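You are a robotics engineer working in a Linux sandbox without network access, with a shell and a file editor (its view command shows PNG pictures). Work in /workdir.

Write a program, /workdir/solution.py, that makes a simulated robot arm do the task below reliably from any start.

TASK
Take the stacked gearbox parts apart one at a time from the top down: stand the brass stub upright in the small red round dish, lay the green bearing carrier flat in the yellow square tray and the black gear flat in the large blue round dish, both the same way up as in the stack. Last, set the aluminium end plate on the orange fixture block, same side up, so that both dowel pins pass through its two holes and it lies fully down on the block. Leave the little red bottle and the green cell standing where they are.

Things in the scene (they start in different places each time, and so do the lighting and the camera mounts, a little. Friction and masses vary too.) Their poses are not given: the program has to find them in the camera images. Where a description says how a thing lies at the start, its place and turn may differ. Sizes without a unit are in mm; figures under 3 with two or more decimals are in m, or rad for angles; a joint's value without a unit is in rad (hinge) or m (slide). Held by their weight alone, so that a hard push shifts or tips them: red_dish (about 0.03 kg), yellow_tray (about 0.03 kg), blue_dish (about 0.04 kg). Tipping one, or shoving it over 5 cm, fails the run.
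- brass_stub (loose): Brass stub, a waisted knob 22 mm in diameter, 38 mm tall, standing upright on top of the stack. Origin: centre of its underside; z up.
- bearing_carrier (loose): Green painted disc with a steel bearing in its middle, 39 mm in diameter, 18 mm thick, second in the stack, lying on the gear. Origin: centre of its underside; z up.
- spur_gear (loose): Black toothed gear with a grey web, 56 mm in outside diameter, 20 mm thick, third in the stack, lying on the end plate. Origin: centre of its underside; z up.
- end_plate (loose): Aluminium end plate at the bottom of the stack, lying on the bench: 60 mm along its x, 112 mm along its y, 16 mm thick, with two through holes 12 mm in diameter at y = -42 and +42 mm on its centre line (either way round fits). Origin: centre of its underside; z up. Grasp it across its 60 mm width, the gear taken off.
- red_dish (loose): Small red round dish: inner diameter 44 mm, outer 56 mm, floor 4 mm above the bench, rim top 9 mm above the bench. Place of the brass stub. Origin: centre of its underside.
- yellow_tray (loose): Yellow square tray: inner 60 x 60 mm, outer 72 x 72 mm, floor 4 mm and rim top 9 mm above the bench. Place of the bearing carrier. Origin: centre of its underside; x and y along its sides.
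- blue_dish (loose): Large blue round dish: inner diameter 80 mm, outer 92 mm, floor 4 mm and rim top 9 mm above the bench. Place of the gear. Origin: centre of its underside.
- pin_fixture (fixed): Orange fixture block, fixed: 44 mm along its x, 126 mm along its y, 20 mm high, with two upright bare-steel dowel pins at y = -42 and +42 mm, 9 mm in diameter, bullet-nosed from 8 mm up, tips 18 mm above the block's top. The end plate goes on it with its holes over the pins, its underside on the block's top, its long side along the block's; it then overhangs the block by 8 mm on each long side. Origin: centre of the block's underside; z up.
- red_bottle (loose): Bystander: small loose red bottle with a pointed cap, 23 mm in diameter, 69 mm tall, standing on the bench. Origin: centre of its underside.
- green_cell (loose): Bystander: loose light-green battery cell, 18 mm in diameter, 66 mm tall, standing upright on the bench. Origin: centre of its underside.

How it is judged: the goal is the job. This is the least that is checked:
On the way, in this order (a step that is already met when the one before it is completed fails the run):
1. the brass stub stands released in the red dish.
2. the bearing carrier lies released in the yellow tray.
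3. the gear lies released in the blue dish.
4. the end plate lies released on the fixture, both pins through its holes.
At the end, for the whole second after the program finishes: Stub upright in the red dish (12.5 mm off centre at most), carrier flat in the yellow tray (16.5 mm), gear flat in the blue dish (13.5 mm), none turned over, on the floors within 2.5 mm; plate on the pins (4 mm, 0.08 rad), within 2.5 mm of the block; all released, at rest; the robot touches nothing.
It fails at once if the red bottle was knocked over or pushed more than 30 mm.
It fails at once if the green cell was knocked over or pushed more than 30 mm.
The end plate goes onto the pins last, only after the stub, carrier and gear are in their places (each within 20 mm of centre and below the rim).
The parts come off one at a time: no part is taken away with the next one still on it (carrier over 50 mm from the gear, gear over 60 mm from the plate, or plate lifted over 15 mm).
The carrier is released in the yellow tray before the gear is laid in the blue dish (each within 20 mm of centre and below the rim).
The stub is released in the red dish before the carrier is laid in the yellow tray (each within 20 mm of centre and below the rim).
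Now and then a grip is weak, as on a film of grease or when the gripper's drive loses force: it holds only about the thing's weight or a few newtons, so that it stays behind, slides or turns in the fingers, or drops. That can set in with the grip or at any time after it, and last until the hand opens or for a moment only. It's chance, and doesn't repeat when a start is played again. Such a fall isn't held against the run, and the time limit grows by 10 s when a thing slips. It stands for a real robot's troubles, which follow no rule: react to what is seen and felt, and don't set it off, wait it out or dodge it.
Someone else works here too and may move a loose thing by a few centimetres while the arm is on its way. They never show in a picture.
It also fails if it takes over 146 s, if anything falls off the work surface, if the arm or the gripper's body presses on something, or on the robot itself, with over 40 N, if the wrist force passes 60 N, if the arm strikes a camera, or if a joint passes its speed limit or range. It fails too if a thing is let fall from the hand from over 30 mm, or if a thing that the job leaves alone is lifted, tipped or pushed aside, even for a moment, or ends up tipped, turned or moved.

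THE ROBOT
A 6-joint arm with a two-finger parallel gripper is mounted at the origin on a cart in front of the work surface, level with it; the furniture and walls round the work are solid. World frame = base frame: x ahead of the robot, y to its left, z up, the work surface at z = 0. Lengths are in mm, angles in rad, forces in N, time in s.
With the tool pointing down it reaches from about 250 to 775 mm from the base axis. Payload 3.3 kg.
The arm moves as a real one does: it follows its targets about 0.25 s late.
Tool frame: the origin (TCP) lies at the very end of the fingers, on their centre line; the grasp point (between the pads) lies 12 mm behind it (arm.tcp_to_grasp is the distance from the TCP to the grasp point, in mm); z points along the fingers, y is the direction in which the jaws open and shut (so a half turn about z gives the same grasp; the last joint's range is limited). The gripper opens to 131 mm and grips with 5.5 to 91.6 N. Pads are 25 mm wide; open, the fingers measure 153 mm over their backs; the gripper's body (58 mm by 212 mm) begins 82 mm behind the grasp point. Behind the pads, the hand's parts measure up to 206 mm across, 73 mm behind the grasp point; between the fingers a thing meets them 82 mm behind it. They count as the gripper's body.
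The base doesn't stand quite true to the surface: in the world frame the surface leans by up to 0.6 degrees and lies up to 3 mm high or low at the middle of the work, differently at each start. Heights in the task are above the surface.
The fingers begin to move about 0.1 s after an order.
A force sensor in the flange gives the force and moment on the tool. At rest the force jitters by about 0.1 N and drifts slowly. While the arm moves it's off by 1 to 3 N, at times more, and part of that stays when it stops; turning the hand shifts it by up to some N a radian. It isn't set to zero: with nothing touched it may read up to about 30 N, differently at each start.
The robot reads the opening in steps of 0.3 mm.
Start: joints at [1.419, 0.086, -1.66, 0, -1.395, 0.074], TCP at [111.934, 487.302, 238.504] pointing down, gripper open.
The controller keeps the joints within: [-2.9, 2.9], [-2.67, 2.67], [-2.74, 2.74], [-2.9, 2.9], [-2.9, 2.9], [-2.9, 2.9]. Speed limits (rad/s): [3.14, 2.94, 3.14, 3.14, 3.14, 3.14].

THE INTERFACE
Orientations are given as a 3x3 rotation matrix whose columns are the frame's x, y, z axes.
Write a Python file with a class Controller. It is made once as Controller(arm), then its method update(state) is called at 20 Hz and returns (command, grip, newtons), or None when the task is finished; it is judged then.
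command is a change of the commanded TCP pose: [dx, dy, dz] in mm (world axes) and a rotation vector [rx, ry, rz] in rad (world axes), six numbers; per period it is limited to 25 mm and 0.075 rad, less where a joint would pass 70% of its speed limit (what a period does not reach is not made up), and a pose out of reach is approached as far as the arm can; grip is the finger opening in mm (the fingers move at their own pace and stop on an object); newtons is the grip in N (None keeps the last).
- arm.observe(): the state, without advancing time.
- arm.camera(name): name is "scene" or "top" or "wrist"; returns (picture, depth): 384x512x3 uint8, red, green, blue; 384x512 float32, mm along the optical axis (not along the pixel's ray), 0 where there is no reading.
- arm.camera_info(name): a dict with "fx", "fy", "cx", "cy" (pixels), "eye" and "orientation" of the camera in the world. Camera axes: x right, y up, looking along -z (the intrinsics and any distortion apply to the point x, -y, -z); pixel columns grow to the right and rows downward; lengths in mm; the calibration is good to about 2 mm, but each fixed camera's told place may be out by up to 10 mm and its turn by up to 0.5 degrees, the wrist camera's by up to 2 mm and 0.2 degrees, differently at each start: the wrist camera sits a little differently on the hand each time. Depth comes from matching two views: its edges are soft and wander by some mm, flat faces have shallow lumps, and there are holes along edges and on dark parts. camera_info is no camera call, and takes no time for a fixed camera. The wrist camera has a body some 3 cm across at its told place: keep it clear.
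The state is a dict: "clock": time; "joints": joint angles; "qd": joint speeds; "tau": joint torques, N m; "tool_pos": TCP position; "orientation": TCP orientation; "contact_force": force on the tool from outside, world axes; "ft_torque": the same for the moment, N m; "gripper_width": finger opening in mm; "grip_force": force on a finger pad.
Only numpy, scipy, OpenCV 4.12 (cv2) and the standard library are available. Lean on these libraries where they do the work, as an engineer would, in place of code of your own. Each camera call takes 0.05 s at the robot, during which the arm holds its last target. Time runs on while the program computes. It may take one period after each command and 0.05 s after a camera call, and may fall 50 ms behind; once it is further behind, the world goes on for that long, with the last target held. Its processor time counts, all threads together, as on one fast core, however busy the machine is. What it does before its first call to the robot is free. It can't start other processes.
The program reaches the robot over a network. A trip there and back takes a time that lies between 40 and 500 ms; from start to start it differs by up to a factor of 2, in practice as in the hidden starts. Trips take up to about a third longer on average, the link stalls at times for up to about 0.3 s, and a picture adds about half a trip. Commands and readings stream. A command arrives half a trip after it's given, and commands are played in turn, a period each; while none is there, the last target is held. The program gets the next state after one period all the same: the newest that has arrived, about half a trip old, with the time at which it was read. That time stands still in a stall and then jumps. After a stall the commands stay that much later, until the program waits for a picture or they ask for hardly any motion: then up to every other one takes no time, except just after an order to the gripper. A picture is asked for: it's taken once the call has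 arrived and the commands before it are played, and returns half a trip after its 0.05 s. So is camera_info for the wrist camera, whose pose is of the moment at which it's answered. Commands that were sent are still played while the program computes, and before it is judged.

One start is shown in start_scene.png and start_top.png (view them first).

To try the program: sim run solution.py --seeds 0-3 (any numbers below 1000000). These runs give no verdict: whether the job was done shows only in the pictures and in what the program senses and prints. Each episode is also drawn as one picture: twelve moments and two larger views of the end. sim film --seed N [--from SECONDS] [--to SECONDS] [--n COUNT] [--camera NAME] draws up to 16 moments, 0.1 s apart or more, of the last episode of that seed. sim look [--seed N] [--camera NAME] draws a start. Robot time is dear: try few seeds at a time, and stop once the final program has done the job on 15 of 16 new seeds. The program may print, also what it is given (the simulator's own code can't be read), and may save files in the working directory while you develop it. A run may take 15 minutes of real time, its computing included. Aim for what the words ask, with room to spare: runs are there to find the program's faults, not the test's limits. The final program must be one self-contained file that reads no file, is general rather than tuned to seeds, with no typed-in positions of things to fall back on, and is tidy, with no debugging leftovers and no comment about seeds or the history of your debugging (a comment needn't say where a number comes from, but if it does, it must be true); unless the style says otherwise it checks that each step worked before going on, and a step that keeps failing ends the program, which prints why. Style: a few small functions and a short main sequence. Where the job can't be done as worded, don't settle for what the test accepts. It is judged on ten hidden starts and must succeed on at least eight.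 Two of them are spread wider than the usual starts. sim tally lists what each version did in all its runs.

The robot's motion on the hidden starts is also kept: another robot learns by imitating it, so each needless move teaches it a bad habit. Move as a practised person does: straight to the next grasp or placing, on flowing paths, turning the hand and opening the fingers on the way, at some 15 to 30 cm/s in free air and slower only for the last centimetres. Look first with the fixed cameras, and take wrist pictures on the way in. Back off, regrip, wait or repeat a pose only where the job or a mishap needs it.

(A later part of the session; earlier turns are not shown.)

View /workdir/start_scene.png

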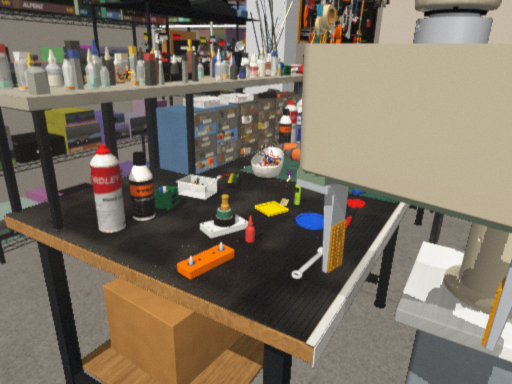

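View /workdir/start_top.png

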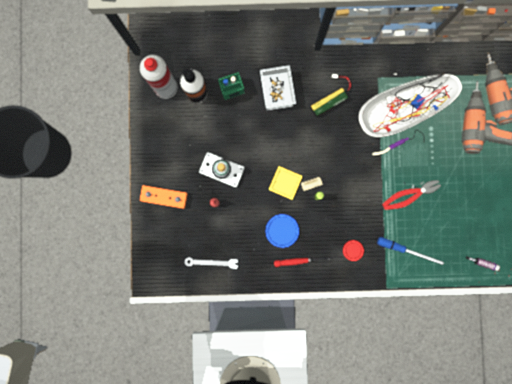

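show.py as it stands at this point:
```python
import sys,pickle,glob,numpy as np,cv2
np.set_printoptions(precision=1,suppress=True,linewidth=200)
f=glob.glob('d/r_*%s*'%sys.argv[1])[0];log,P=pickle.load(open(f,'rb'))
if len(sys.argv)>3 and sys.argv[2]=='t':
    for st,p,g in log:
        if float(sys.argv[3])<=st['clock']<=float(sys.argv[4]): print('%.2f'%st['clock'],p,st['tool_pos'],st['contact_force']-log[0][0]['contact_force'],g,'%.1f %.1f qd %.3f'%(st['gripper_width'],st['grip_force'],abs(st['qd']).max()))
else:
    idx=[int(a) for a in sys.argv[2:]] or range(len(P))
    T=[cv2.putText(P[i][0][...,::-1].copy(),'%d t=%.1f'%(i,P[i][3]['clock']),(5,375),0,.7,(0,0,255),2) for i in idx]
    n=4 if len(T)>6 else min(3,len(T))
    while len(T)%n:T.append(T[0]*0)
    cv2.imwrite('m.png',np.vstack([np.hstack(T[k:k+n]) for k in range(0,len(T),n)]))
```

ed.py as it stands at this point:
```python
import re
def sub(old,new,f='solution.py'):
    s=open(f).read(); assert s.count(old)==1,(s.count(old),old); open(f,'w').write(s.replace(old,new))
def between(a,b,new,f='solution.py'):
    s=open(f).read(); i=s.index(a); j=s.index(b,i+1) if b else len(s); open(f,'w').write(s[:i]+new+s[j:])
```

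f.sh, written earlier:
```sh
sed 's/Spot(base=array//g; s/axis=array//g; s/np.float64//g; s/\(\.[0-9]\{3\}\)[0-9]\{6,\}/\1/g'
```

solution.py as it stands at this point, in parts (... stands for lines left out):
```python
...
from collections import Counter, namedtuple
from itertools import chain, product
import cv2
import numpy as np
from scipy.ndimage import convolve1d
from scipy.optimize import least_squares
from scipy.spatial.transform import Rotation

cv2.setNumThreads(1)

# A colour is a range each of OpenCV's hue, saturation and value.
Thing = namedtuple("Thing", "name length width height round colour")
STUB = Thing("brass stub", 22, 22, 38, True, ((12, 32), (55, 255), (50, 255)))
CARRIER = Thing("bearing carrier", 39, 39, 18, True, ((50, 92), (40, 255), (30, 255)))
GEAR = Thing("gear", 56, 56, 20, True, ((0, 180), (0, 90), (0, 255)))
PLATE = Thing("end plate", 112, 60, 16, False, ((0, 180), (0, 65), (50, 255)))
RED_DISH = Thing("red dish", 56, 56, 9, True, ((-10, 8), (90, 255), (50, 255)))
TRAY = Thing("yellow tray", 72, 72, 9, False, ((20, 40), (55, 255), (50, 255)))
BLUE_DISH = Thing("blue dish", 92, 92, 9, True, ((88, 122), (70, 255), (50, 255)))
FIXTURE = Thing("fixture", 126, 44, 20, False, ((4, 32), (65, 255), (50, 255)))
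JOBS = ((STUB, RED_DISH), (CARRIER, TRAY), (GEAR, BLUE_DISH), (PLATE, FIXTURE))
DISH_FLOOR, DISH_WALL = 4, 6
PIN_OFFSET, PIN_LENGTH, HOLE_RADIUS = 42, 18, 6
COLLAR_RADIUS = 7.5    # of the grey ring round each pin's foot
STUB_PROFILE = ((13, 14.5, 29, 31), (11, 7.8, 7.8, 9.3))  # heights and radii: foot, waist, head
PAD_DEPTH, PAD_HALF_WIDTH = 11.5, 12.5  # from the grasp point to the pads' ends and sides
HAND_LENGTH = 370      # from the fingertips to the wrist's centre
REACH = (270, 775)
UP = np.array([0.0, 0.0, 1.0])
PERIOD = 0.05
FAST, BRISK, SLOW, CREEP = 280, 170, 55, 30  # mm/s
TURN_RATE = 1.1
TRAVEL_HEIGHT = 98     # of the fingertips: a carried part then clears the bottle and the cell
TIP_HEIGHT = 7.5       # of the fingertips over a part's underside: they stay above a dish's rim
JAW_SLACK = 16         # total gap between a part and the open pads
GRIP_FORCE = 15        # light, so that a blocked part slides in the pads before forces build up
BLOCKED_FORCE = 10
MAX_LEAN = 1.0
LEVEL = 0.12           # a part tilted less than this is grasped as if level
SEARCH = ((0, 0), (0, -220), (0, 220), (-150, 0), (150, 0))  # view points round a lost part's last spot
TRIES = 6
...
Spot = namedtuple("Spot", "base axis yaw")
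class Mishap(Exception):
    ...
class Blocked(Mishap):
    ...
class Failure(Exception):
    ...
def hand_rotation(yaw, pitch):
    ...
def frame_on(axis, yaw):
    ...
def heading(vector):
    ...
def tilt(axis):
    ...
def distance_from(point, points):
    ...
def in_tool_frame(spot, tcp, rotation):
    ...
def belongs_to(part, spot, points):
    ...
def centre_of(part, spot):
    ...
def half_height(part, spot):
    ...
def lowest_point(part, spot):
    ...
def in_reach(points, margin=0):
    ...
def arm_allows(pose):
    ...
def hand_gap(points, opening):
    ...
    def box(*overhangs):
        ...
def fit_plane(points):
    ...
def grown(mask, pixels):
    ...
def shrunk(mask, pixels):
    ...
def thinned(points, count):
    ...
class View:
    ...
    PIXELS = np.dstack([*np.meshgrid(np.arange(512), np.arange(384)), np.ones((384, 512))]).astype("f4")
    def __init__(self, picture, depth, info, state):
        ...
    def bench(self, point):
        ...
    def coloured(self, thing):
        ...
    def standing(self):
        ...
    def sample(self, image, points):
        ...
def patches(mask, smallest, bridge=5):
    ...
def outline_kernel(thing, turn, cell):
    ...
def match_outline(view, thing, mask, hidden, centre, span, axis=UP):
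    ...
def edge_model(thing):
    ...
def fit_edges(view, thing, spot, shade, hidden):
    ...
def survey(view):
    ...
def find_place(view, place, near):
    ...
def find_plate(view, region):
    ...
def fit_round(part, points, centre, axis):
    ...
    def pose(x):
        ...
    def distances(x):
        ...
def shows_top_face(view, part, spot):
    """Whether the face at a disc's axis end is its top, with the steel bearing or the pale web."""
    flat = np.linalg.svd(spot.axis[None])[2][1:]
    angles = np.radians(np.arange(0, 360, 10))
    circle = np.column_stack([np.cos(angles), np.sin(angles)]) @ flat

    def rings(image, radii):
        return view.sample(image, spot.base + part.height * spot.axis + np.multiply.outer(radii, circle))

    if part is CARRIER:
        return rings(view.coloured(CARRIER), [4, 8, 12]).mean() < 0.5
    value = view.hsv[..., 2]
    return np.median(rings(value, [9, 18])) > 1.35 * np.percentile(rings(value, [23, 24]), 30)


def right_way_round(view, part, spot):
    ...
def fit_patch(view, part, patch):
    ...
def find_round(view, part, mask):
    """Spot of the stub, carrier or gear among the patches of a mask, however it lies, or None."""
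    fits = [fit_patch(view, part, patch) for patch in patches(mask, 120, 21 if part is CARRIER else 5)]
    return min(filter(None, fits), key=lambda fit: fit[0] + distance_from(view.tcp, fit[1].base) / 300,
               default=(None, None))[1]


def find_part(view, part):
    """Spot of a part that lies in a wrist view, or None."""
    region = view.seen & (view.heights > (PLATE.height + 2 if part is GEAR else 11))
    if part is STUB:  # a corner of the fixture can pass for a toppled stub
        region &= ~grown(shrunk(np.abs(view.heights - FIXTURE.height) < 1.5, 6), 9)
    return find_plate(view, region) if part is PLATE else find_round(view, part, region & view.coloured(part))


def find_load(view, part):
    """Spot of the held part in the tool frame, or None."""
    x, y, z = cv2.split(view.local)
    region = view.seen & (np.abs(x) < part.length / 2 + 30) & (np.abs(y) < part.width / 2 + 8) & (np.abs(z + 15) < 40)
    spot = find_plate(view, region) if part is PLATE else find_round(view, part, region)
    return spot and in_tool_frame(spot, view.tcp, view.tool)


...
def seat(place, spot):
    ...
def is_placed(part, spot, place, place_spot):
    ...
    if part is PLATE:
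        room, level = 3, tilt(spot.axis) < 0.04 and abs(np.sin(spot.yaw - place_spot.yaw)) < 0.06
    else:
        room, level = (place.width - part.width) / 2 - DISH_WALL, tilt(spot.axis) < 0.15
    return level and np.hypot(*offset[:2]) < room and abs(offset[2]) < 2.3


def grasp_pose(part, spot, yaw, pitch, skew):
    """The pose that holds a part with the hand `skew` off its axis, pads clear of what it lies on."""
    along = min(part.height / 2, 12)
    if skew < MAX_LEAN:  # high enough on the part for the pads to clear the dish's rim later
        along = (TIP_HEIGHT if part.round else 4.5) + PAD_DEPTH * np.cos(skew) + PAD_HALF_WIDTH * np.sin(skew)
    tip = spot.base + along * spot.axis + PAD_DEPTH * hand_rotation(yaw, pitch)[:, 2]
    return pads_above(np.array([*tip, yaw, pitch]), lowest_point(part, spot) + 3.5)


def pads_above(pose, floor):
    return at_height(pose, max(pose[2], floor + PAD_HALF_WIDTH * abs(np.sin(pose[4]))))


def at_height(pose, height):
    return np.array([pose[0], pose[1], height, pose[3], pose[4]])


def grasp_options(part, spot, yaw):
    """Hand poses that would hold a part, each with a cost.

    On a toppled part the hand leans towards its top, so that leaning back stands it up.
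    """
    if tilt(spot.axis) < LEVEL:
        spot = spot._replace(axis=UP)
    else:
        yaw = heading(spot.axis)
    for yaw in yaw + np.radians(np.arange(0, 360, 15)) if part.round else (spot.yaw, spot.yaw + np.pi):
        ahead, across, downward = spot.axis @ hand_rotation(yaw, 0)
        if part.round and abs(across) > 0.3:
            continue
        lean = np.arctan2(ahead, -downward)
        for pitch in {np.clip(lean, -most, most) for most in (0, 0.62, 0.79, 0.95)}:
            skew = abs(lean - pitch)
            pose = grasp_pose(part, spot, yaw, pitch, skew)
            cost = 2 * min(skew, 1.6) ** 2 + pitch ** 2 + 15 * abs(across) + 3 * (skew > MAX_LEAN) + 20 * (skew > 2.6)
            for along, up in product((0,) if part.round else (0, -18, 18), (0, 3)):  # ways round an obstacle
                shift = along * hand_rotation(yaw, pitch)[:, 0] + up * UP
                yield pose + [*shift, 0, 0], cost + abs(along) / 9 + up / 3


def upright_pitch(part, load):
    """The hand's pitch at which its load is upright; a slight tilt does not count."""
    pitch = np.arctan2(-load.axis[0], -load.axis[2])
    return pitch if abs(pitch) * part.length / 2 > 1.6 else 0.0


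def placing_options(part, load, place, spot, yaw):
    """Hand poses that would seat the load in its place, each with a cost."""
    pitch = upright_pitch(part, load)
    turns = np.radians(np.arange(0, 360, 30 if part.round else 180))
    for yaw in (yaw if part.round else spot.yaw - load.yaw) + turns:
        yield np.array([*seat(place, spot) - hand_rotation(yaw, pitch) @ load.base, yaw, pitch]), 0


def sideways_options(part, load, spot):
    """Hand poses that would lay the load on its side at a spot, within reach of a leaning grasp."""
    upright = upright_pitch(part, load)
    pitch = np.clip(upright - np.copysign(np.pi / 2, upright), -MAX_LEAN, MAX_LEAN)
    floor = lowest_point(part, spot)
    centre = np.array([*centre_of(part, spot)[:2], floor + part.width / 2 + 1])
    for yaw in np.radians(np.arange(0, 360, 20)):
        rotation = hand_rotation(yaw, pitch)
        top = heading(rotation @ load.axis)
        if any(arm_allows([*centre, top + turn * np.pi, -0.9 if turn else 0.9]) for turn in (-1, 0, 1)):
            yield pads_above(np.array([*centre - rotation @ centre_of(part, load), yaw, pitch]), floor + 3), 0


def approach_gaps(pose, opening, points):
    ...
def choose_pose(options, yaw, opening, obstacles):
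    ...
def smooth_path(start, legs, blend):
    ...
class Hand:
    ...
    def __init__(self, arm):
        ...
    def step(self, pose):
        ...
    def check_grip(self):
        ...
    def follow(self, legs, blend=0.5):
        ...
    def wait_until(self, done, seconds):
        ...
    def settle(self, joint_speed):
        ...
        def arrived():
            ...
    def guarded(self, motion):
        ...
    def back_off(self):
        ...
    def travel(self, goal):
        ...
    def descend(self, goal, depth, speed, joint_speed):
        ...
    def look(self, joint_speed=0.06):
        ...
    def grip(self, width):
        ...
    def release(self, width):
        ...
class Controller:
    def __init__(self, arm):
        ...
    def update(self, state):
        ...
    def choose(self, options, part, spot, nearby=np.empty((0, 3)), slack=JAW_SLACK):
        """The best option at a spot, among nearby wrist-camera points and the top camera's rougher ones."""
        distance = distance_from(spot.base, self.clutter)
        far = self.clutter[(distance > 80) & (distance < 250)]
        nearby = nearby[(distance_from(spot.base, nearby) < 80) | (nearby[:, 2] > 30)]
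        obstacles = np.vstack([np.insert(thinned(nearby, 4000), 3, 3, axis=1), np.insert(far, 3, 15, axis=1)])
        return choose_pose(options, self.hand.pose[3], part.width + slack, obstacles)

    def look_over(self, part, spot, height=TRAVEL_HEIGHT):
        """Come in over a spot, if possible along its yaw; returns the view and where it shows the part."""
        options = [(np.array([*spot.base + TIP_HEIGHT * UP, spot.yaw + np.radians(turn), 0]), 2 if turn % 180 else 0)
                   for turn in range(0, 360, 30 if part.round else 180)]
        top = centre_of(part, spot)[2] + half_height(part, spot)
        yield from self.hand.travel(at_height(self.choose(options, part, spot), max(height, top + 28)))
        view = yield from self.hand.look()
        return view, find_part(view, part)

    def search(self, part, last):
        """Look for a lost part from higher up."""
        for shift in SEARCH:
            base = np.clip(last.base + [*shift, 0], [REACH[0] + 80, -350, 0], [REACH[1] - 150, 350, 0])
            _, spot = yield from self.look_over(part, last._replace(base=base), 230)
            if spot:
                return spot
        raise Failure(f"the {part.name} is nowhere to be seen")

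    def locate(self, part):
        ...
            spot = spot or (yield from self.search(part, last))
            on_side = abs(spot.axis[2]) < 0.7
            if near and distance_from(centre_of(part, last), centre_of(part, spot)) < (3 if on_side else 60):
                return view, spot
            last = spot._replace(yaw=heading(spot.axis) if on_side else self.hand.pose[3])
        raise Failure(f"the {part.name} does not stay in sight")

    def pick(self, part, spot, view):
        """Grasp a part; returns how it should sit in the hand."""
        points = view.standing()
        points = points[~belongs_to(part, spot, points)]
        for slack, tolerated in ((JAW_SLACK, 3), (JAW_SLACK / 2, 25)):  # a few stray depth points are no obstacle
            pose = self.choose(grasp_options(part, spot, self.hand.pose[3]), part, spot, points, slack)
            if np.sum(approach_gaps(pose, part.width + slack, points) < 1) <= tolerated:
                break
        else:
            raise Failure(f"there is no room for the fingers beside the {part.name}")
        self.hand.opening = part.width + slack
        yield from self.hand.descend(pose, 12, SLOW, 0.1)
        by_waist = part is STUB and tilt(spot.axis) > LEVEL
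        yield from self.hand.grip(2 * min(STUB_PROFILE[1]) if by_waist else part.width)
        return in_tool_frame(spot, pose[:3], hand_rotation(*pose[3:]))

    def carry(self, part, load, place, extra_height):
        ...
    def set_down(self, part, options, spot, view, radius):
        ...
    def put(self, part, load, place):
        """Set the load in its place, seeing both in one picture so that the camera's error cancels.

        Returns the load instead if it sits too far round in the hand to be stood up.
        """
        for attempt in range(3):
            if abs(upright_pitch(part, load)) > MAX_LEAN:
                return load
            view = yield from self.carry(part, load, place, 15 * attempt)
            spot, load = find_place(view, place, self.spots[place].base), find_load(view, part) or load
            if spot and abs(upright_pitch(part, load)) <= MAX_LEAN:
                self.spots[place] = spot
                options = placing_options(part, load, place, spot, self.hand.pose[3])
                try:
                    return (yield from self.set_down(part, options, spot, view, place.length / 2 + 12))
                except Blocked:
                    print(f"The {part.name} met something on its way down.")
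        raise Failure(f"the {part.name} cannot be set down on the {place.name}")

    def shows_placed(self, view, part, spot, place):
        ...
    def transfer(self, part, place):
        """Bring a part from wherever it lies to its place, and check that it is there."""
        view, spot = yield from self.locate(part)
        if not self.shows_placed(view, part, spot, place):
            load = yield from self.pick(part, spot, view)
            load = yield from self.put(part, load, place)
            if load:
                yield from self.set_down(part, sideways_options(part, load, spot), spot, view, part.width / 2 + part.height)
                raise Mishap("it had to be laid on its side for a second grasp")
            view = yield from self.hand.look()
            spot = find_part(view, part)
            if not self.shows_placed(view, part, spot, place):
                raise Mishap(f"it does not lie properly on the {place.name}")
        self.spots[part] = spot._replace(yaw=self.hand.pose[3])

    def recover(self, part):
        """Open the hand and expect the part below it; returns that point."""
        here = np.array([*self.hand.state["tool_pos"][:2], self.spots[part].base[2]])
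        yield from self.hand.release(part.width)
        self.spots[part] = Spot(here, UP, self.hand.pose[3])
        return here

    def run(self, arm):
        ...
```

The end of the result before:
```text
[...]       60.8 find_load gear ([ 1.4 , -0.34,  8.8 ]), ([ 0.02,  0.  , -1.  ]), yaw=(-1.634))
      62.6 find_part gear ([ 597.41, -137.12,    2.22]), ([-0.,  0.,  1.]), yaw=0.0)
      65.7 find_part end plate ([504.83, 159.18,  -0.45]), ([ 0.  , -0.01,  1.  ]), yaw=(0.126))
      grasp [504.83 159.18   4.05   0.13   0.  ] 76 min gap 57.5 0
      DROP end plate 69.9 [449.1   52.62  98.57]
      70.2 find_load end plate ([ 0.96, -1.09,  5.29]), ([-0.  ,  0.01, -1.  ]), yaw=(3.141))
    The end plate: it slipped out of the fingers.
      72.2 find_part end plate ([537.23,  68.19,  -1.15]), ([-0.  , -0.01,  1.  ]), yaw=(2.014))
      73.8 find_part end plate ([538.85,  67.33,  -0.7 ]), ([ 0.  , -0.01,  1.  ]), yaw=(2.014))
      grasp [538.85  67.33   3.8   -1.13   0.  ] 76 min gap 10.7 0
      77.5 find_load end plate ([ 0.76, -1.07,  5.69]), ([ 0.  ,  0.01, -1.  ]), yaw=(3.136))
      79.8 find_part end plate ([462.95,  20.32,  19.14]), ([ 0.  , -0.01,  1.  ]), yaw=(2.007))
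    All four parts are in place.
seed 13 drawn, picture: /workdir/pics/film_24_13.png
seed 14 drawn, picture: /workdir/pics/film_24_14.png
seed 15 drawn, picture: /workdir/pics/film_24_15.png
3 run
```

```bash
cd /workdir; python3 show.py 118310973 6 7 8 9 10 11 12 13 14 15 16 19; cp m.png m1.png;  python3 show.py 118488119 14 15 16 17 18 19; cp m.png m2.png; python3 show.py 169505319 5 6 7 8 10 11; python3 -c "
import cv2,numpy as np
cv2.imwrite('m2.png',np.vstack([cv2.imread('m2.png'),cv2.imread('m.png')]))"
```

View /workdir/m1.png

View /workdir/m2.png

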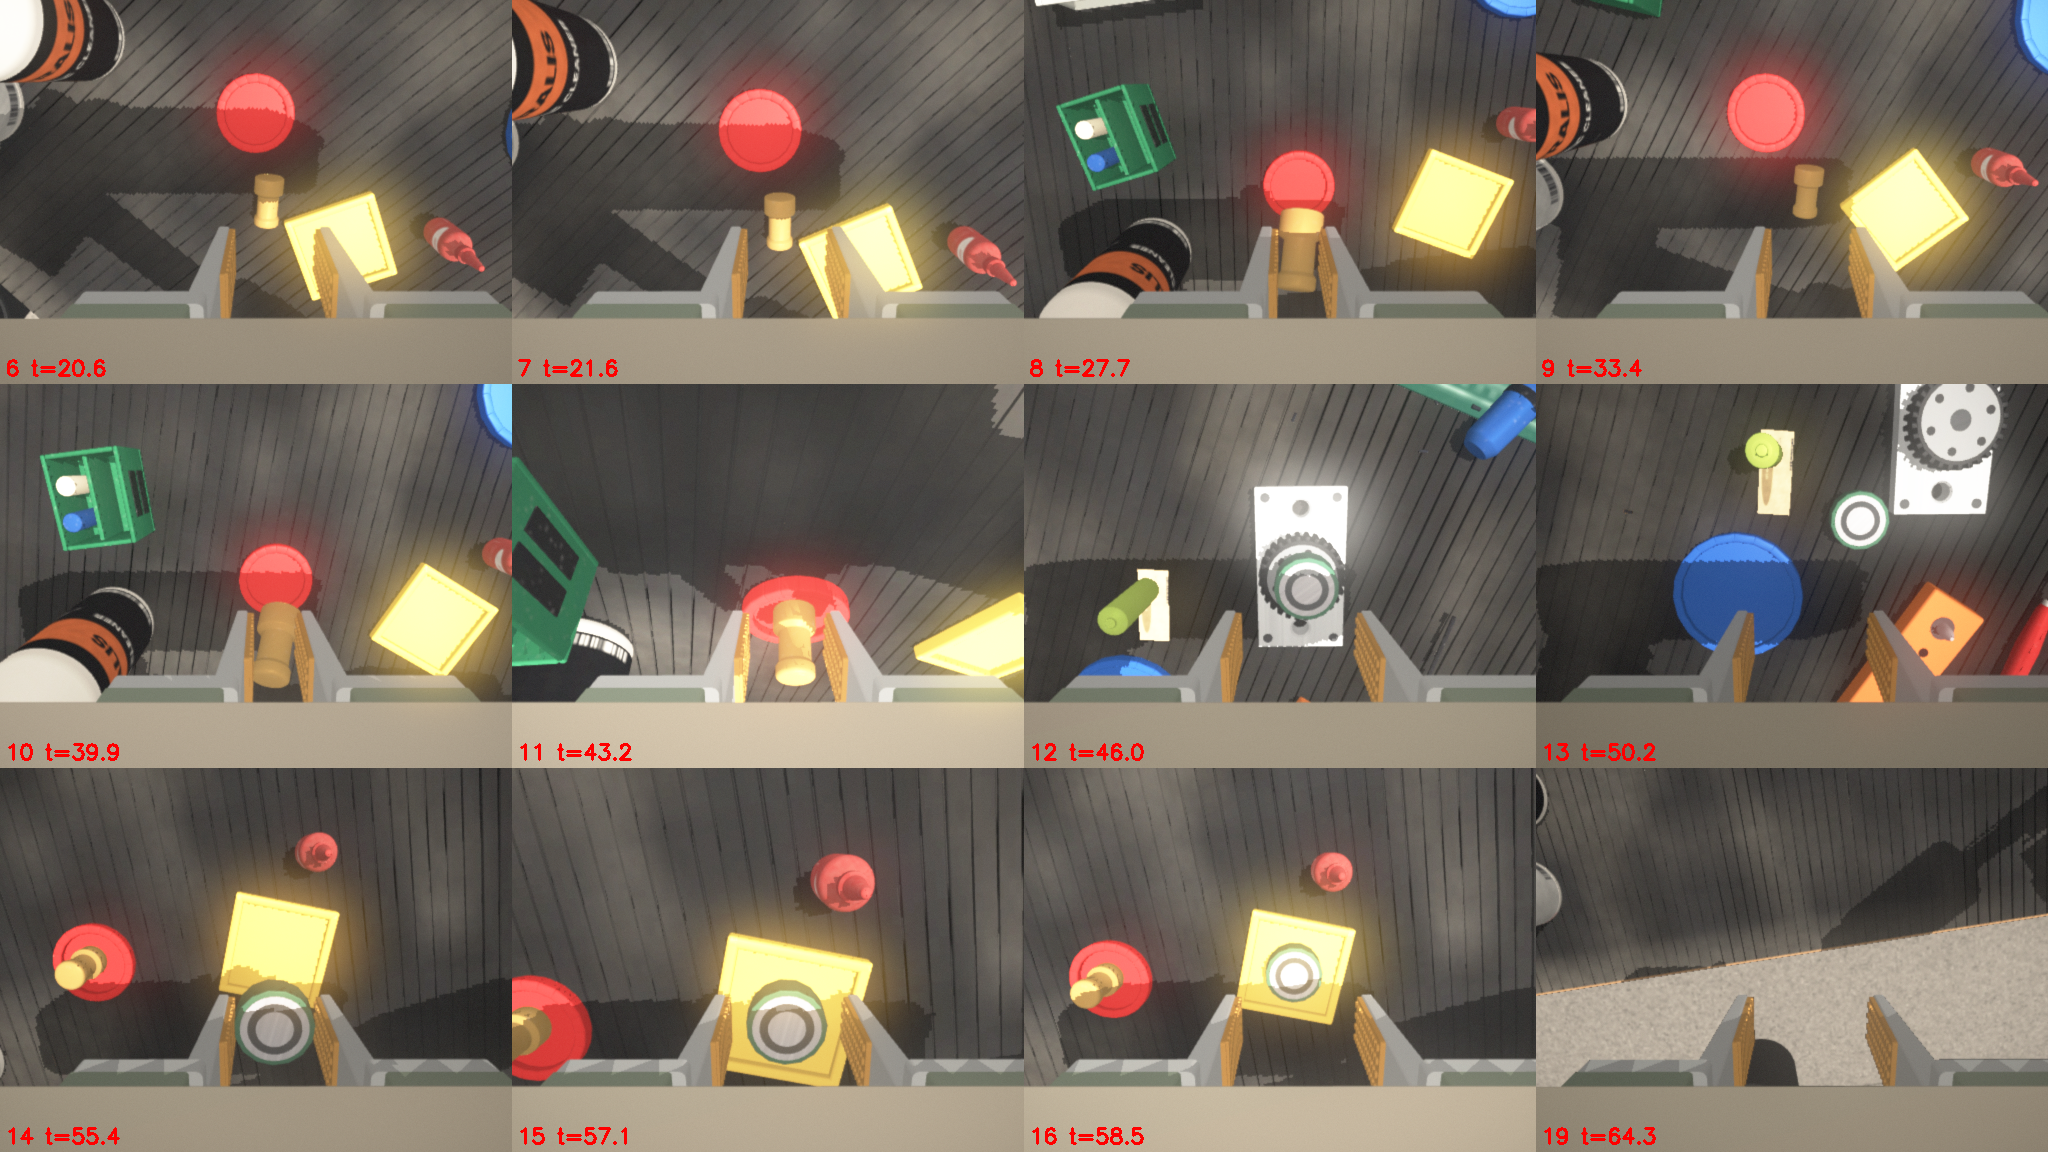

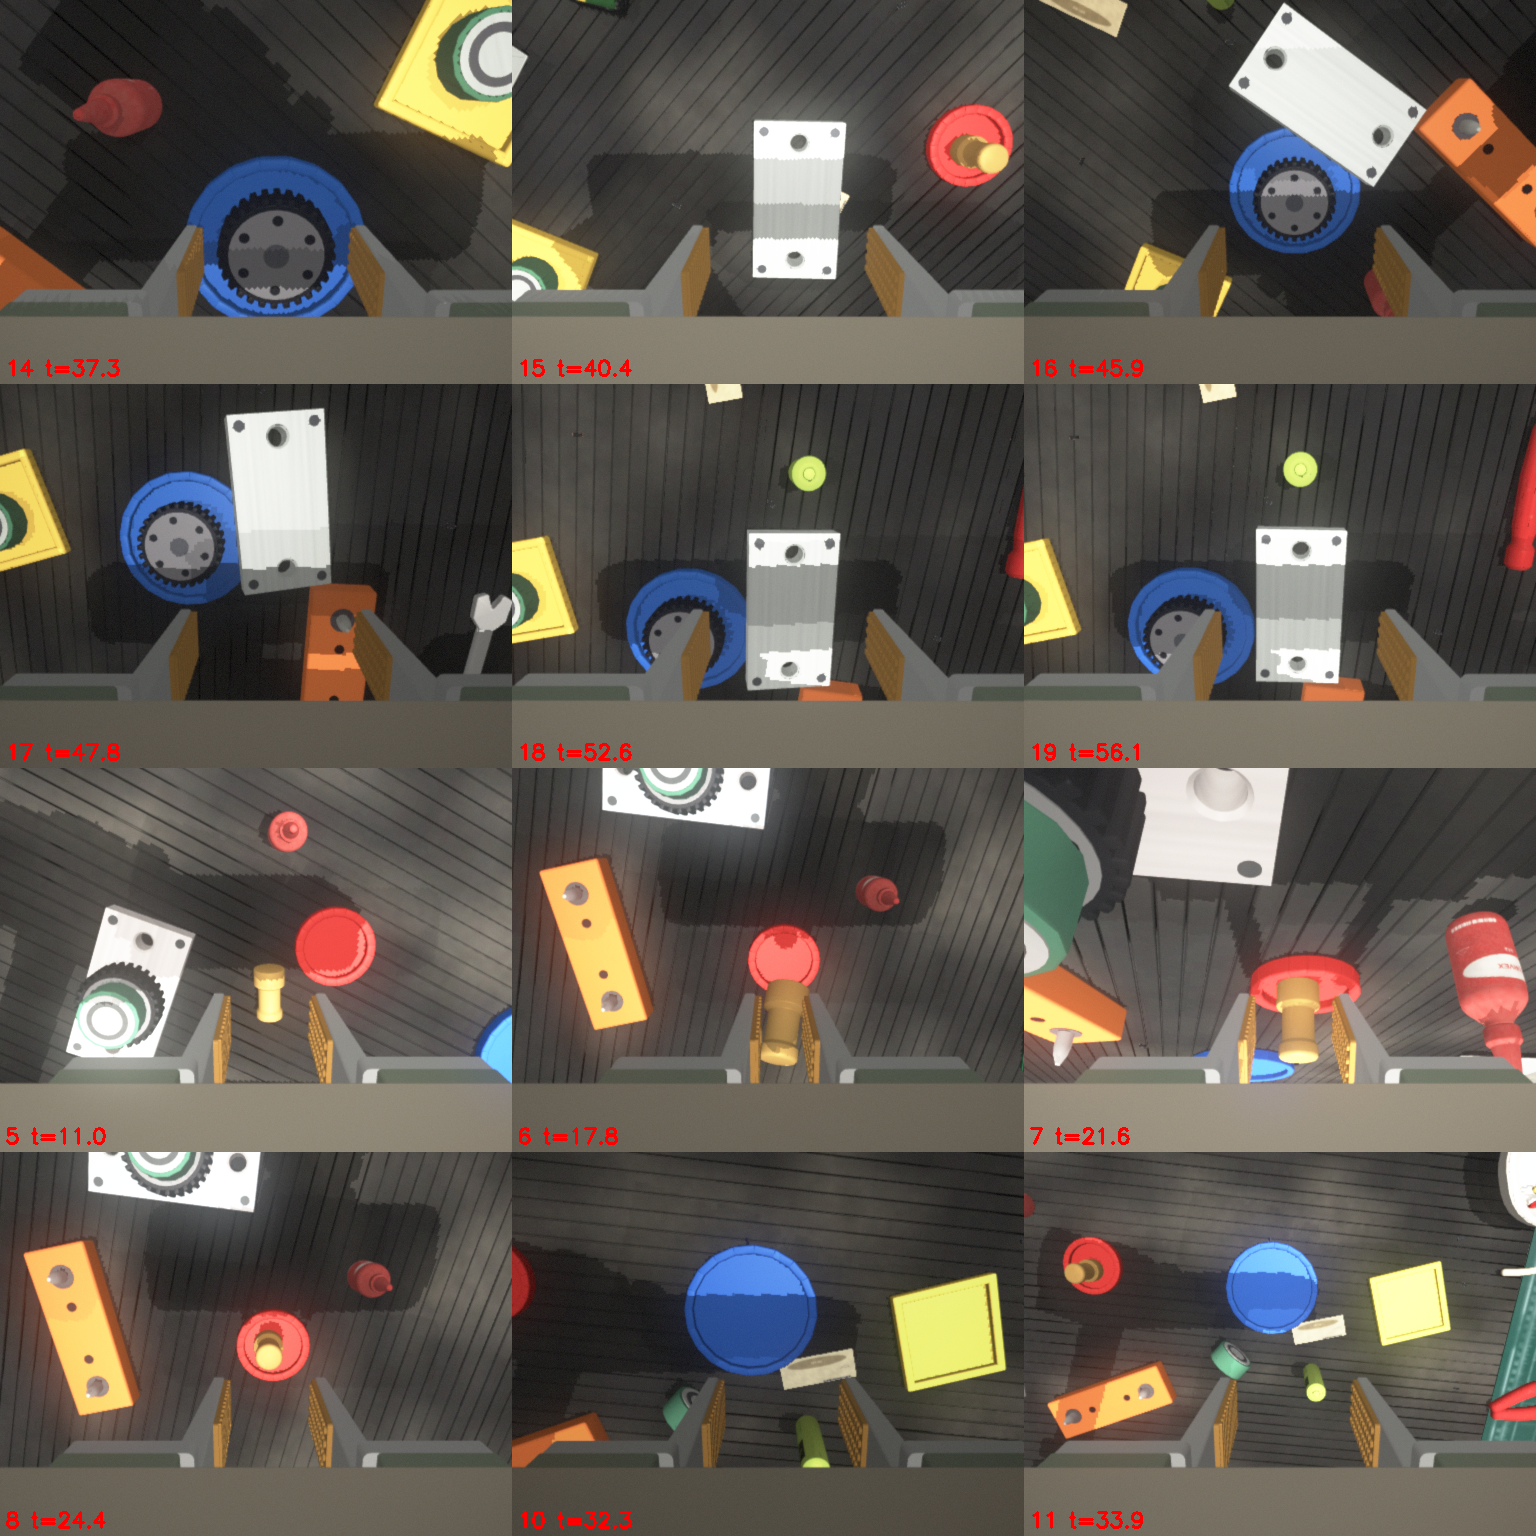

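```bash
cd /workdir; python3 - <<'E'
from ed import *
sub("((12, 32), (55, 255), (50, 255))","((10, 32), (55, 255), (50, 255))")
sub("((50, 92), (40, 255), (30, 255))","((40, 92), (30, 255), (30, 255))")
sub("25) > 27:","25) > 29:")
sub('''    value = view.hsv[..., 2]
    return np.median(rings(value, [9, 18])) > 1.35 * np.percentile(rings(value, [23, 24]), 30)''','''    web, teeth = np.median(rings(view.rgb, [9, 18]).min(axis=2)), np.percentile(rings(view.rgb, [23, 24]).min(axis=2), 30)
    return web - teeth > min(0.35 * teeth, 40)''')
between("def find_part","def find_load",'''def find_part(view, part, expected):
    """Spot of a part that lies in a wrist view, or None.

    Glare can falsify colours, so whatever is where the part's top is expected counts as well.
    """
    region = view.seen & (view.heights > (PLATE.height + 2 if part is GEAR else 11))
    if part is PLATE:
        return find_plate(view, region)
    if part is STUB:  # a corner of the fixture can pass for a toppled stub
        region &= ~grown(shrunk(np.abs(view.heights - FIXTURE.height) < 1.5, 6), 9)
    top = (expected + part.height * UP).astype("f4")
    there = (distance_from(top, view.points) < 45) & (np.abs(view.points[..., 2] - top[2]) < 7)
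    return find_round(view, part, region & (view.coloured(part) | there))


''')
sub("return view, find_part(view, part)","return view, find_part(view, part, spot.base)")
sub("spot = find_part(view, part)","spot = find_part(view, part, seat(place, self.spots[place]))")
sub('''            base = np.clip(last.base + [*shift, 0], [REACH[0] + 80, -350, 0], [REACH[1] - 150, 350, 0])
            _, spot = yield from self.look_over(part, last._replace(base=base), 230)''','''            x, y = np.clip(last.base[:2] + shift, [REACH[0] + 80, -350], [REACH[1] - 150, 350])
            _, spot = yield from self.look_over(part, Spot(np.array([x, y, SEARCH_HEIGHT]), UP, last.yaw))''')
sub("def look_over(self, part, spot, height=TRAVEL_HEIGHT):","def look_over(self, part, spot):")
sub("max(height, top + 28)","max(TRAVEL_HEIGHT, top + 28)")
sub("TRIES = 6","SEARCH_HEIGHT = 170\nTRIES = 6")
sub('''        """Open the hand and expect the part below it; returns that point."""
        here = np.array([*self.hand.state["tool_pos"][:2], self.spots[part].base[2]])''','''        """Open the hand and expect the part below it, at most as high as the stack; returns that point."""
        here = np.array([*self.hand.state["tool_pos"][:2], PLATE.height + GEAR.height + CARRIER.height])''')
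sub('''def grasp_pose(part, spot, yaw, pitch, skew):
    """The pose that holds a part with the hand `skew` off its axis, pads clear of what it lies on."""''','''def grasp_pose(part, spot, yaw, pitch, skew):
    """The pose that holds a part with the hand `skew` off its axis."""''')
sub("    return pads_above(np.array([*tip, yaw, pitch]), lowest_point(part, spot) + 3.5)","    return np.array([*tip, yaw, pitch])")
sub("def grasp_options(part, spot, yaw):","def grasp_options(part, spot, floor, yaw):")
sub("pose = grasp_pose(part, spot, yaw, pitch, skew)","pose = pads_above(grasp_pose(part, spot, yaw, pitch, skew), floor)")
sub('''def pads_above(pose, floor):
    return at_height(pose, max(pose[2], floor + PAD_HALF_WIDTH * abs(np.sin(pose[4]))))''','''def pads_above(pose, floor):
    """The pose, raised if its pads' corners would come near the floor."""
    return at_height(pose, max(pose[2], floor + 3.5 + PAD_HALF_WIDTH * abs(np.sin(pose[4]))))''')
sub("def sideways_options(part, load, spot):","def sideways_options(part, load, spot, floor):")
sub("    floor = lowest_point(part, spot)\n","")
sub("pitch]), floor + 3), 0","pitch]), floor), 0")
sub('''    pitch = upright_pitch(part, load)
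    turns''','''    pitch = np.clip(upright_pitch(part, load), -MAX_LEAN, MAX_LEAN)
    turns''')
sub('''def placing_options''','''def can_stand_up(part, load):
    return abs(upright_pitch(part, load)) < MAX_LEAN + LEVEL


def placing_options''')
sub("if abs(upright_pitch(part, load)) > MAX_LEAN:","if not can_stand_up(part, load):")
sub("if spot and abs(upright_pitch(part, load)) <= MAX_LEAN:","if spot and can_stand_up(part, load):")
sub("def pick(self, part, spot, view):","def pick(self, part, spot, floor, view):")
sub("grasp_options(part, spot, self.hand.pose[3])","grasp_options(part, spot, floor, self.hand.pose[3])")
sub('''            load = yield from self.pick(part, spot, view)
''','''            floor = max(lowest_point(part, spot), view.bench(spot.base))
            load = yield from self.pick(part, spot, floor, view)
''')
sub('''                yield from self.set_down(part, sideways_options(part, load, spot), spot, view, part.width / 2 + part.height)
''','''                options = sideways_options(part, load, spot, floor)
                yield from self.set_down(part, options, spot, view, part.width / 2 + part.height)
''')
E
cat > t6.py <<'E'
# replay: every logged wrist picture, every round part, colour only; report margins
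import pickle,glob,time,numpy as np
np.set_printoptions(precision=2,suppress=True,linewidth=200)
import solution as S
from solution import *
W=[];Cg=[];st=S.shows_top_face
def w2(view,part,spot):
    flat = np.linalg.svd(spot.axis[None])[2][1:];a=np.radians(np.arange(0,360,10));c=np.c_[np.cos(a),np.sin(a)]@flat
    R=lambda im,r:view.sample(im,spot.base+part.height*spot.axis+np.multiply.outer(r,c))
    if part is GEAR: W.append((tag,np.median(R(view.rgb,[9,18]).min(2)),np.percentile(R(view.rgb,[23,24]).min(2),30),spot.axis[2],spot.base))
    else: Cg.append((tag,R(view.coloured(CARRIER),[4,8,12]).mean(),spot.axis[2],spot.base))
    return st(view,part,spot)
S.shows_top_face=w2
for f in sorted(glob.glob('d/r_*')):
    log,P=pickle.load(open(f,'rb'));seen={p:[] for p in (STUB,CARRIER,GEAR,PLATE)}
    sc=[];mo=S.match_outline
    def w3(*a):
        r=mo(*a);sc.append(r[0]);return r
    S.match_outline=w3;survey(View(*P[0]));S.match_outline=mo
    print(f[-13:-4],np.array(sc))
    for i,a in enumerate(P[1:],1):
        v=View(*a);tag=(f[-13:-4],i)
        for p in seen:
            s=find_part(v,p,np.array([0,0,500.]))
            if s and a[3]['grip_force']<1:
                c=centre_of(p,s)
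                for e in seen[p]:
                    if np.linalg.norm(e[0]-c)<9 and e[1]@s.axis>.8: e[2].append(i);break
                else: seen[p].append((c,s.axis,[i]))
    for p in seen: print('   ',p.name[:7],' | '.join('%s z%.1f %s'%(e[0].round().astype(int),e[1][2],','.join(map(str,e[2]))) for e in seen[p]))
print([(t,int(a),int(b),round(z,1)) for t,a,b,z,_ in W if a-b<2*min(.35*b,40)],len(W))
print([(t,round(float(a),2),round(z,1)) for t,a,z,_ in Cg if .05<a<.95],len(Cg))
E
OMP_NUM_THREADS=1 python3 t6.py | sh f.sh
```

```text
509949293 [0.56 0.77 0.72 0.84 0.74]
    brass s [582  41  72] z1.0 1 | [631 -81  21] z1.0 3,11
    bearing [581  40  45] z1.0 3,4 | [ 581 -249   10] z1.0 6
    gear [582  40  25] z1.0 7,8 | [524 159  14] z1.0 10,11
    end pla [581  40   7] z1.0 1,4,8,11 | [419  52  27] z1.0 13
588069273 [0.59 0.81 0.83 0.89 0.77]
    brass s [528 273  73] z1.0 1 | [555  34  23] z1.0 3
    bearing [525 272  45] z1.0 4
    gear 
    end pla [525 271   8] z1.0 1,4
677985570 [0.6  0.76 0.78 0.86 0.7 ]
    brass s [575  38  76] z1.0 1 | [492 -93  25] z1.0 3 | [677 -17  15] z0.2 5 | [700 -45  18] z0.5 8 | [ 682 -131   15] z0.2 13
    bearing [575  38  49] z1.0 4,5 | [438 212  17] z1.0 7
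    gear [437 213  16] z-1.0 7 | [575  32  29] z1.0 8 | [ 591 -259   16] z1.0 10
    end pla [575  33  11] z1.0 1,4,5,11 | [688 -75  31] z1.0 13
070582151 [0.61 0.76 0.79 0.86 0.7 ]
    brass s [ 407 -253   68] z1.0 1,2 | [640 198  22] z1.0 4,12 | [556 -75  10] z0.0 15
    bearing [ 404 -252   39] z1.0 5,6 | [ 661 -146   12] z1.0 8,15
    gear [ 523 -173    7] z1.0 2 | [ 664 -149   11] z-1.0 8 | [ 402 -253   21] z1.0 9,10 | [550 113  12] z1.0 12
    end pla [ 406 -254    3] z1.0 1,2,5,6,9,10,13 | [ 544 -131   25] z1.0 15
250926300 [0.61 0.76 0.79 0.86 0.7 ]
    brass s [ 407 -254   68] z1.0 1,2,3 | [ 400 -246   60] z-0.0 4,5 | [640 200  22] z1.0 7,20
    bearing [ 403 -249   40] z1.0 8,9 | [ 406 -248   51] z0.0 10,11 | [ 662 -145   11] z-1.0 13 | [ 663 -145   11] z1.0 23
    gear [ 379 -250   39] z-0.5 4 | [ 402 -253   22] z1.0 14,15,16 | [ 405 -252   39] z-0.0 17,18 | [549 117  12] z-1.0 20
    end pla [ 406 -254    3] z1.0 1,2,3,4,5,8,9,10,11,14,15,16,17,18,21 | [ 544 -131   25] z1.0 23
985720169 [0.62 0.81 0.81 0.86 0.77]
    brass s [ 668 -123   75] z1.0 1 | [ 521 -259   27] z1.0 3
    bearing [ 670 -123   48] z1.0 4 | [705 128  17] z1.0 6
    gear [ 665 -124   29] z1.0 7 | [433 -53  19] z1.0 9
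    end pla [ 665 -122   11] z1.0 1,4,7,10 | [463 184  33] z1.0 12
034790314 [0.64 0.79 0.82 0.85 0.77]
    brass s [613 -79  71] z1.0 1 | [678  90  23] z1.0 3
    bearing [611 -77  44] z1.0 4 | [431 258  15] z1.0 6
    gear [433 260  14] z-1.0 6 | [614 -77  24] z1.0 7 | [429   1  13] z1.0 9,10
    end pla [611 -74   6] z1.0 1,4,7,10 | [ 491 -282   25] z1.0 12
462969206 [0.64 0.82 0.85 0.86 0.78]
    brass s [585 -47  73] z1.0 1 | [402 228  24] z1.0 3 | [ 595 -191   16] z-0.4 4 | [ 596 -189   14] z-0.3 7 | [ 595 -206   13] z-0.3 10
    bearing [587 -48  46] z1.0 4 | [ 448 -308   16] z1.0 6
    gear [ 451 -311   15] z-1.0 6 | [585 -48  27] z1.0 7 | [591 161  15] z1.0 9
    end pla [586 -48   8] z1.0 1,4,7,10 | [ 599 -261   29] z1.0 12
480811533 [0.6  0.77 0.79 0.86 0.76]
    brass s [510  92  75] z1.0 1 | [ 693 -132   24] z1.0 3 | [597 -69  15] z-0.1 13
    bearing [508  95  47] z1.0 4 | [635 164  17] z1.0 6
    gear [643 165  16] z1.0 6 | [506  90  28] z1.0 7 | [ 467 -166   14] z1.0 9 | [ 466 -168   17] z-1.0 13
    end pla [511  93  10] z1.0 1,4,7,10 | [572 -20  30] z1.0 12,13
469873389 [0.63 0.76 0.78 0.85 0.74]
    brass s [ 641 -125   72] z1.0 1 | [ 366 -298   23] z1.0 3
    bearing [ 642 -125   44] z1.0 4 | [650  96  13] z1.0 6
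    gear [650  93  12] z-1.0 6 | [ 640 -129   25] z1.0 7 | [469 101  14] z1.0 9
    end pla [ 643 -127    6] z1.0 1,4,7,10 | [ 454 -107   28] z1.0 12
686200374 [0.61 0.84 0.82 0.88 0.75]
    brass s [419 232  73] z1.0 1 | [624 104  22] z1.0 3,9 | [ 539 -269   16] z0.2 6 | [ 668 -156   13] z-0.0 12
    bearing [416 234  45] z1.0 4 | [ 528 -274   15] z1.0 6
    gear [416 234  26] z1.0 7 | [512  38  14] z1.0 9
    end pla [421 230   8] z1.0 1,4,7,10 | [ 654 -102   28] z1.0 12
636479490 [0.6  0.83 0.82 0.84 0.75]
    brass s [575  99  75] z1.0 1 | [622  29  13] z-0.0 2,3 | [622  27  14] z-0.0 4,5 | [566 -75  27] z1.0 7,9
    bearing [574 102  48] z1.0 2,3,4,5,8 | [554  39  12] z1.0 9 | [ 453 -212   16] z1.0 11,20,21,23
    gear [575 101  28] z1.0 9,12 | [675 -52  34] z0.7 13 | [697 -93  21] z1.0 14,15,16 | [670 -45  18] z1.0 18
    end pla [577 101  10] z1.0 1,2,8,12,13,14,19 | [ 538 -266   44] z1.0 20,21 | [ 547 -250   32] z1.0 23
704962406 [0.58 0.81 0.81 0.86 0.78]
    brass s [ 510 -137   70] z1.0 1 | [616 -46  20] z1.0 3,4,5,6,7,8,9,11,12,13 | [490 151   9] z0.0 21
    bearing [ 508 -136   42] z1.0 4 | [ 638 -188   19] z-0.0 6,7,8 | [ 641 -188   19] z0.0 9 | [ 691 -142   12] z1.0 11,13
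    gear [ 507 -137   23] z1.0 5,6,7,8,9,12,13 | [ 599 -265   35] z0.9 14 | [ 606 -265   12] z1.0 15 | [ 609 -246   12] z1.0 16
    end pla [ 510 -138    5] z1.0 1,4,12,13,14,15,16 | [401  55   3] z1.0 18,19 | [493  94  24] z1.0 21
118310973 [0.54 0.74 0.79 0.84 0.76]
    brass s [ 468 -258   73] z1.0 1 | [656 112  12] z-0.0 3,4,5 | [654 107  11] z-0.0 6,7,9 | [711  71  23] z1.0 11,16,17,22,26,27,31,32,42 | [439 -76  13] z0.0 13 | [711  70  29] z-1.0 15 | [ 399 -129   12] z-0.0 18 | [579  74  17] z-0.3 21 | [ 399 -132   12] z0.2 33,43 | [585  71  15] z0.2 36,41 | [582  70  16] z0.2 37 | [578  95  15] z-0.1 40
    bearing [ 466 -259   46] z1.0 12 | [ 497 -183   10] z1.0 13 | [580  84  14] z1.0 15,16,20,21,22,25,26,31,35,36,40,41,45 | [571  80  13] z1.0 30,37 | [580  73  15] z1.0 42
    gear [ 412 -132   11] z1.0 1 | [ 467 -259   27] z1.0 13,18,23,28,33,38,43
    end pla [ 471 -258    8] z1.0 1,12
118488119 [0.58 0.75 0.75 0.84 0.72]
    brass s [ 591 -191   73] z1.0 1 | [ 525 -297   23] z1.0 3,15 | [650  -7  23] z-0.1 12 | [467  84  18] z-0.3 14 | [450  16  24] z0.2 18
    bearing [ 591 -189   46] z1.0 4 | [ 662 -139    9] z1.0 5,6 | [691 -10  14] z1.0 8,11,12,14,17,18
    gear [691  -9  13] z-1.0 8 | [ 588 -193   27] z1.0 9 | [632   1  21] z1.0 11,12 | [563  -3  15] z1.0 14,16,17,18,21 | [570 -12  15] z1.0 19
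    end pla [ 587 -192    8] z1.0 1,4,9,15 | [496 -32  15] z1.0 16,17,18 | [481 -33   9] z1.0 19 | [448  86  30] z1.0 21
169505319 [0.61 0.83 0.84 0.86 0.77]
    brass s [506 158  72] z1.0 1 | [555  62  10] z0.0 2,3 | [551  72  11] z-0.0 4,5 | [598  45  22] z1.0 7,8,9,11,12,15,16,19,20,21,22
    bearing [502 158  46] z1.0 2,3,4,5,7,8,9 | [ 523 -101   19] z-0.0 11,12 | [ 600 -282   10] z1.0 14
    gear [501 159  26] z1.0 15 | [595 -79  14] z1.0 16 | [ 597 -137   12] z1.0 18
    end pla [507 157   7] z1.0 1,9,15,19 | [450  52 101] z1.0 20 | [537  68   7] z1.0 21,22 | [463  20  27] z1.0 24
[(('588069273', 5), 113, 82, (1.0)), (('677985570', 7), 115, 99, (1.0)), (('070582151', 7), 131, 91, (1.0)), (('070582151', 8), 129, 113, (1.0)), (('250926300', 4), 242, 207, (0.5)), (('250926300', 17), 54, 54, (0.0)), (('250926300', 18), 54, 54, (0.0)), (('250926300', 19), 73, 72, (0.8)), (('250926300', 20), 132, 113, (1.0)), (('250926300', 22), 150, 163, (1.0)), (('034790314', 5), 100, 77, (1.0)), (('034790314', 6), 130, 115, (1.0)), (('462969206', 6), 137, 113, (1.0)), (('480811533', 5), 101, 66, (1.0)), (('480811533', 6), 128, 94, (1.0)), (('480811533', 7), 79, 51, (1.0)), (('469873389', 5), 109, 77, (1.0)), (('469873389', 6), 121, 103, (1.0)), (('469873389', 8), 175, 114, (1.0)), (('686200374', 5), 132, 79, (1.0)), (('704962406', 14), 33, 31, (-0.2)), (('704962406', 16), 62, 38, (1.0)), (('118488119', 7), 108, 72, (1.0)), (('118488119', 8), 130, 105, (1.0)), (('118488119', 9), 174, 124, (1.0)), (('169505319', 15), 136, 86, (1.0)), (('169505319', 17), 185, 114, (1.0))] 109
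[(('509949293', 5), 0.5, (-0.0)), (('250926300', 23), 0.41, (1.0)), (('985720169', 5), 0.11, (1.0)), (('118310973', 16), 0.09, (1.0)), (('118310973', 22), 0.08, (1.0)), (('118310973', 30), 0.14, (1.0)), (('118310973', 31), 0.08, (1.0)), (('118310973', 37), 0.07, (1.0)), (('118310973', 42), 0.06, (1.0))] 115
```

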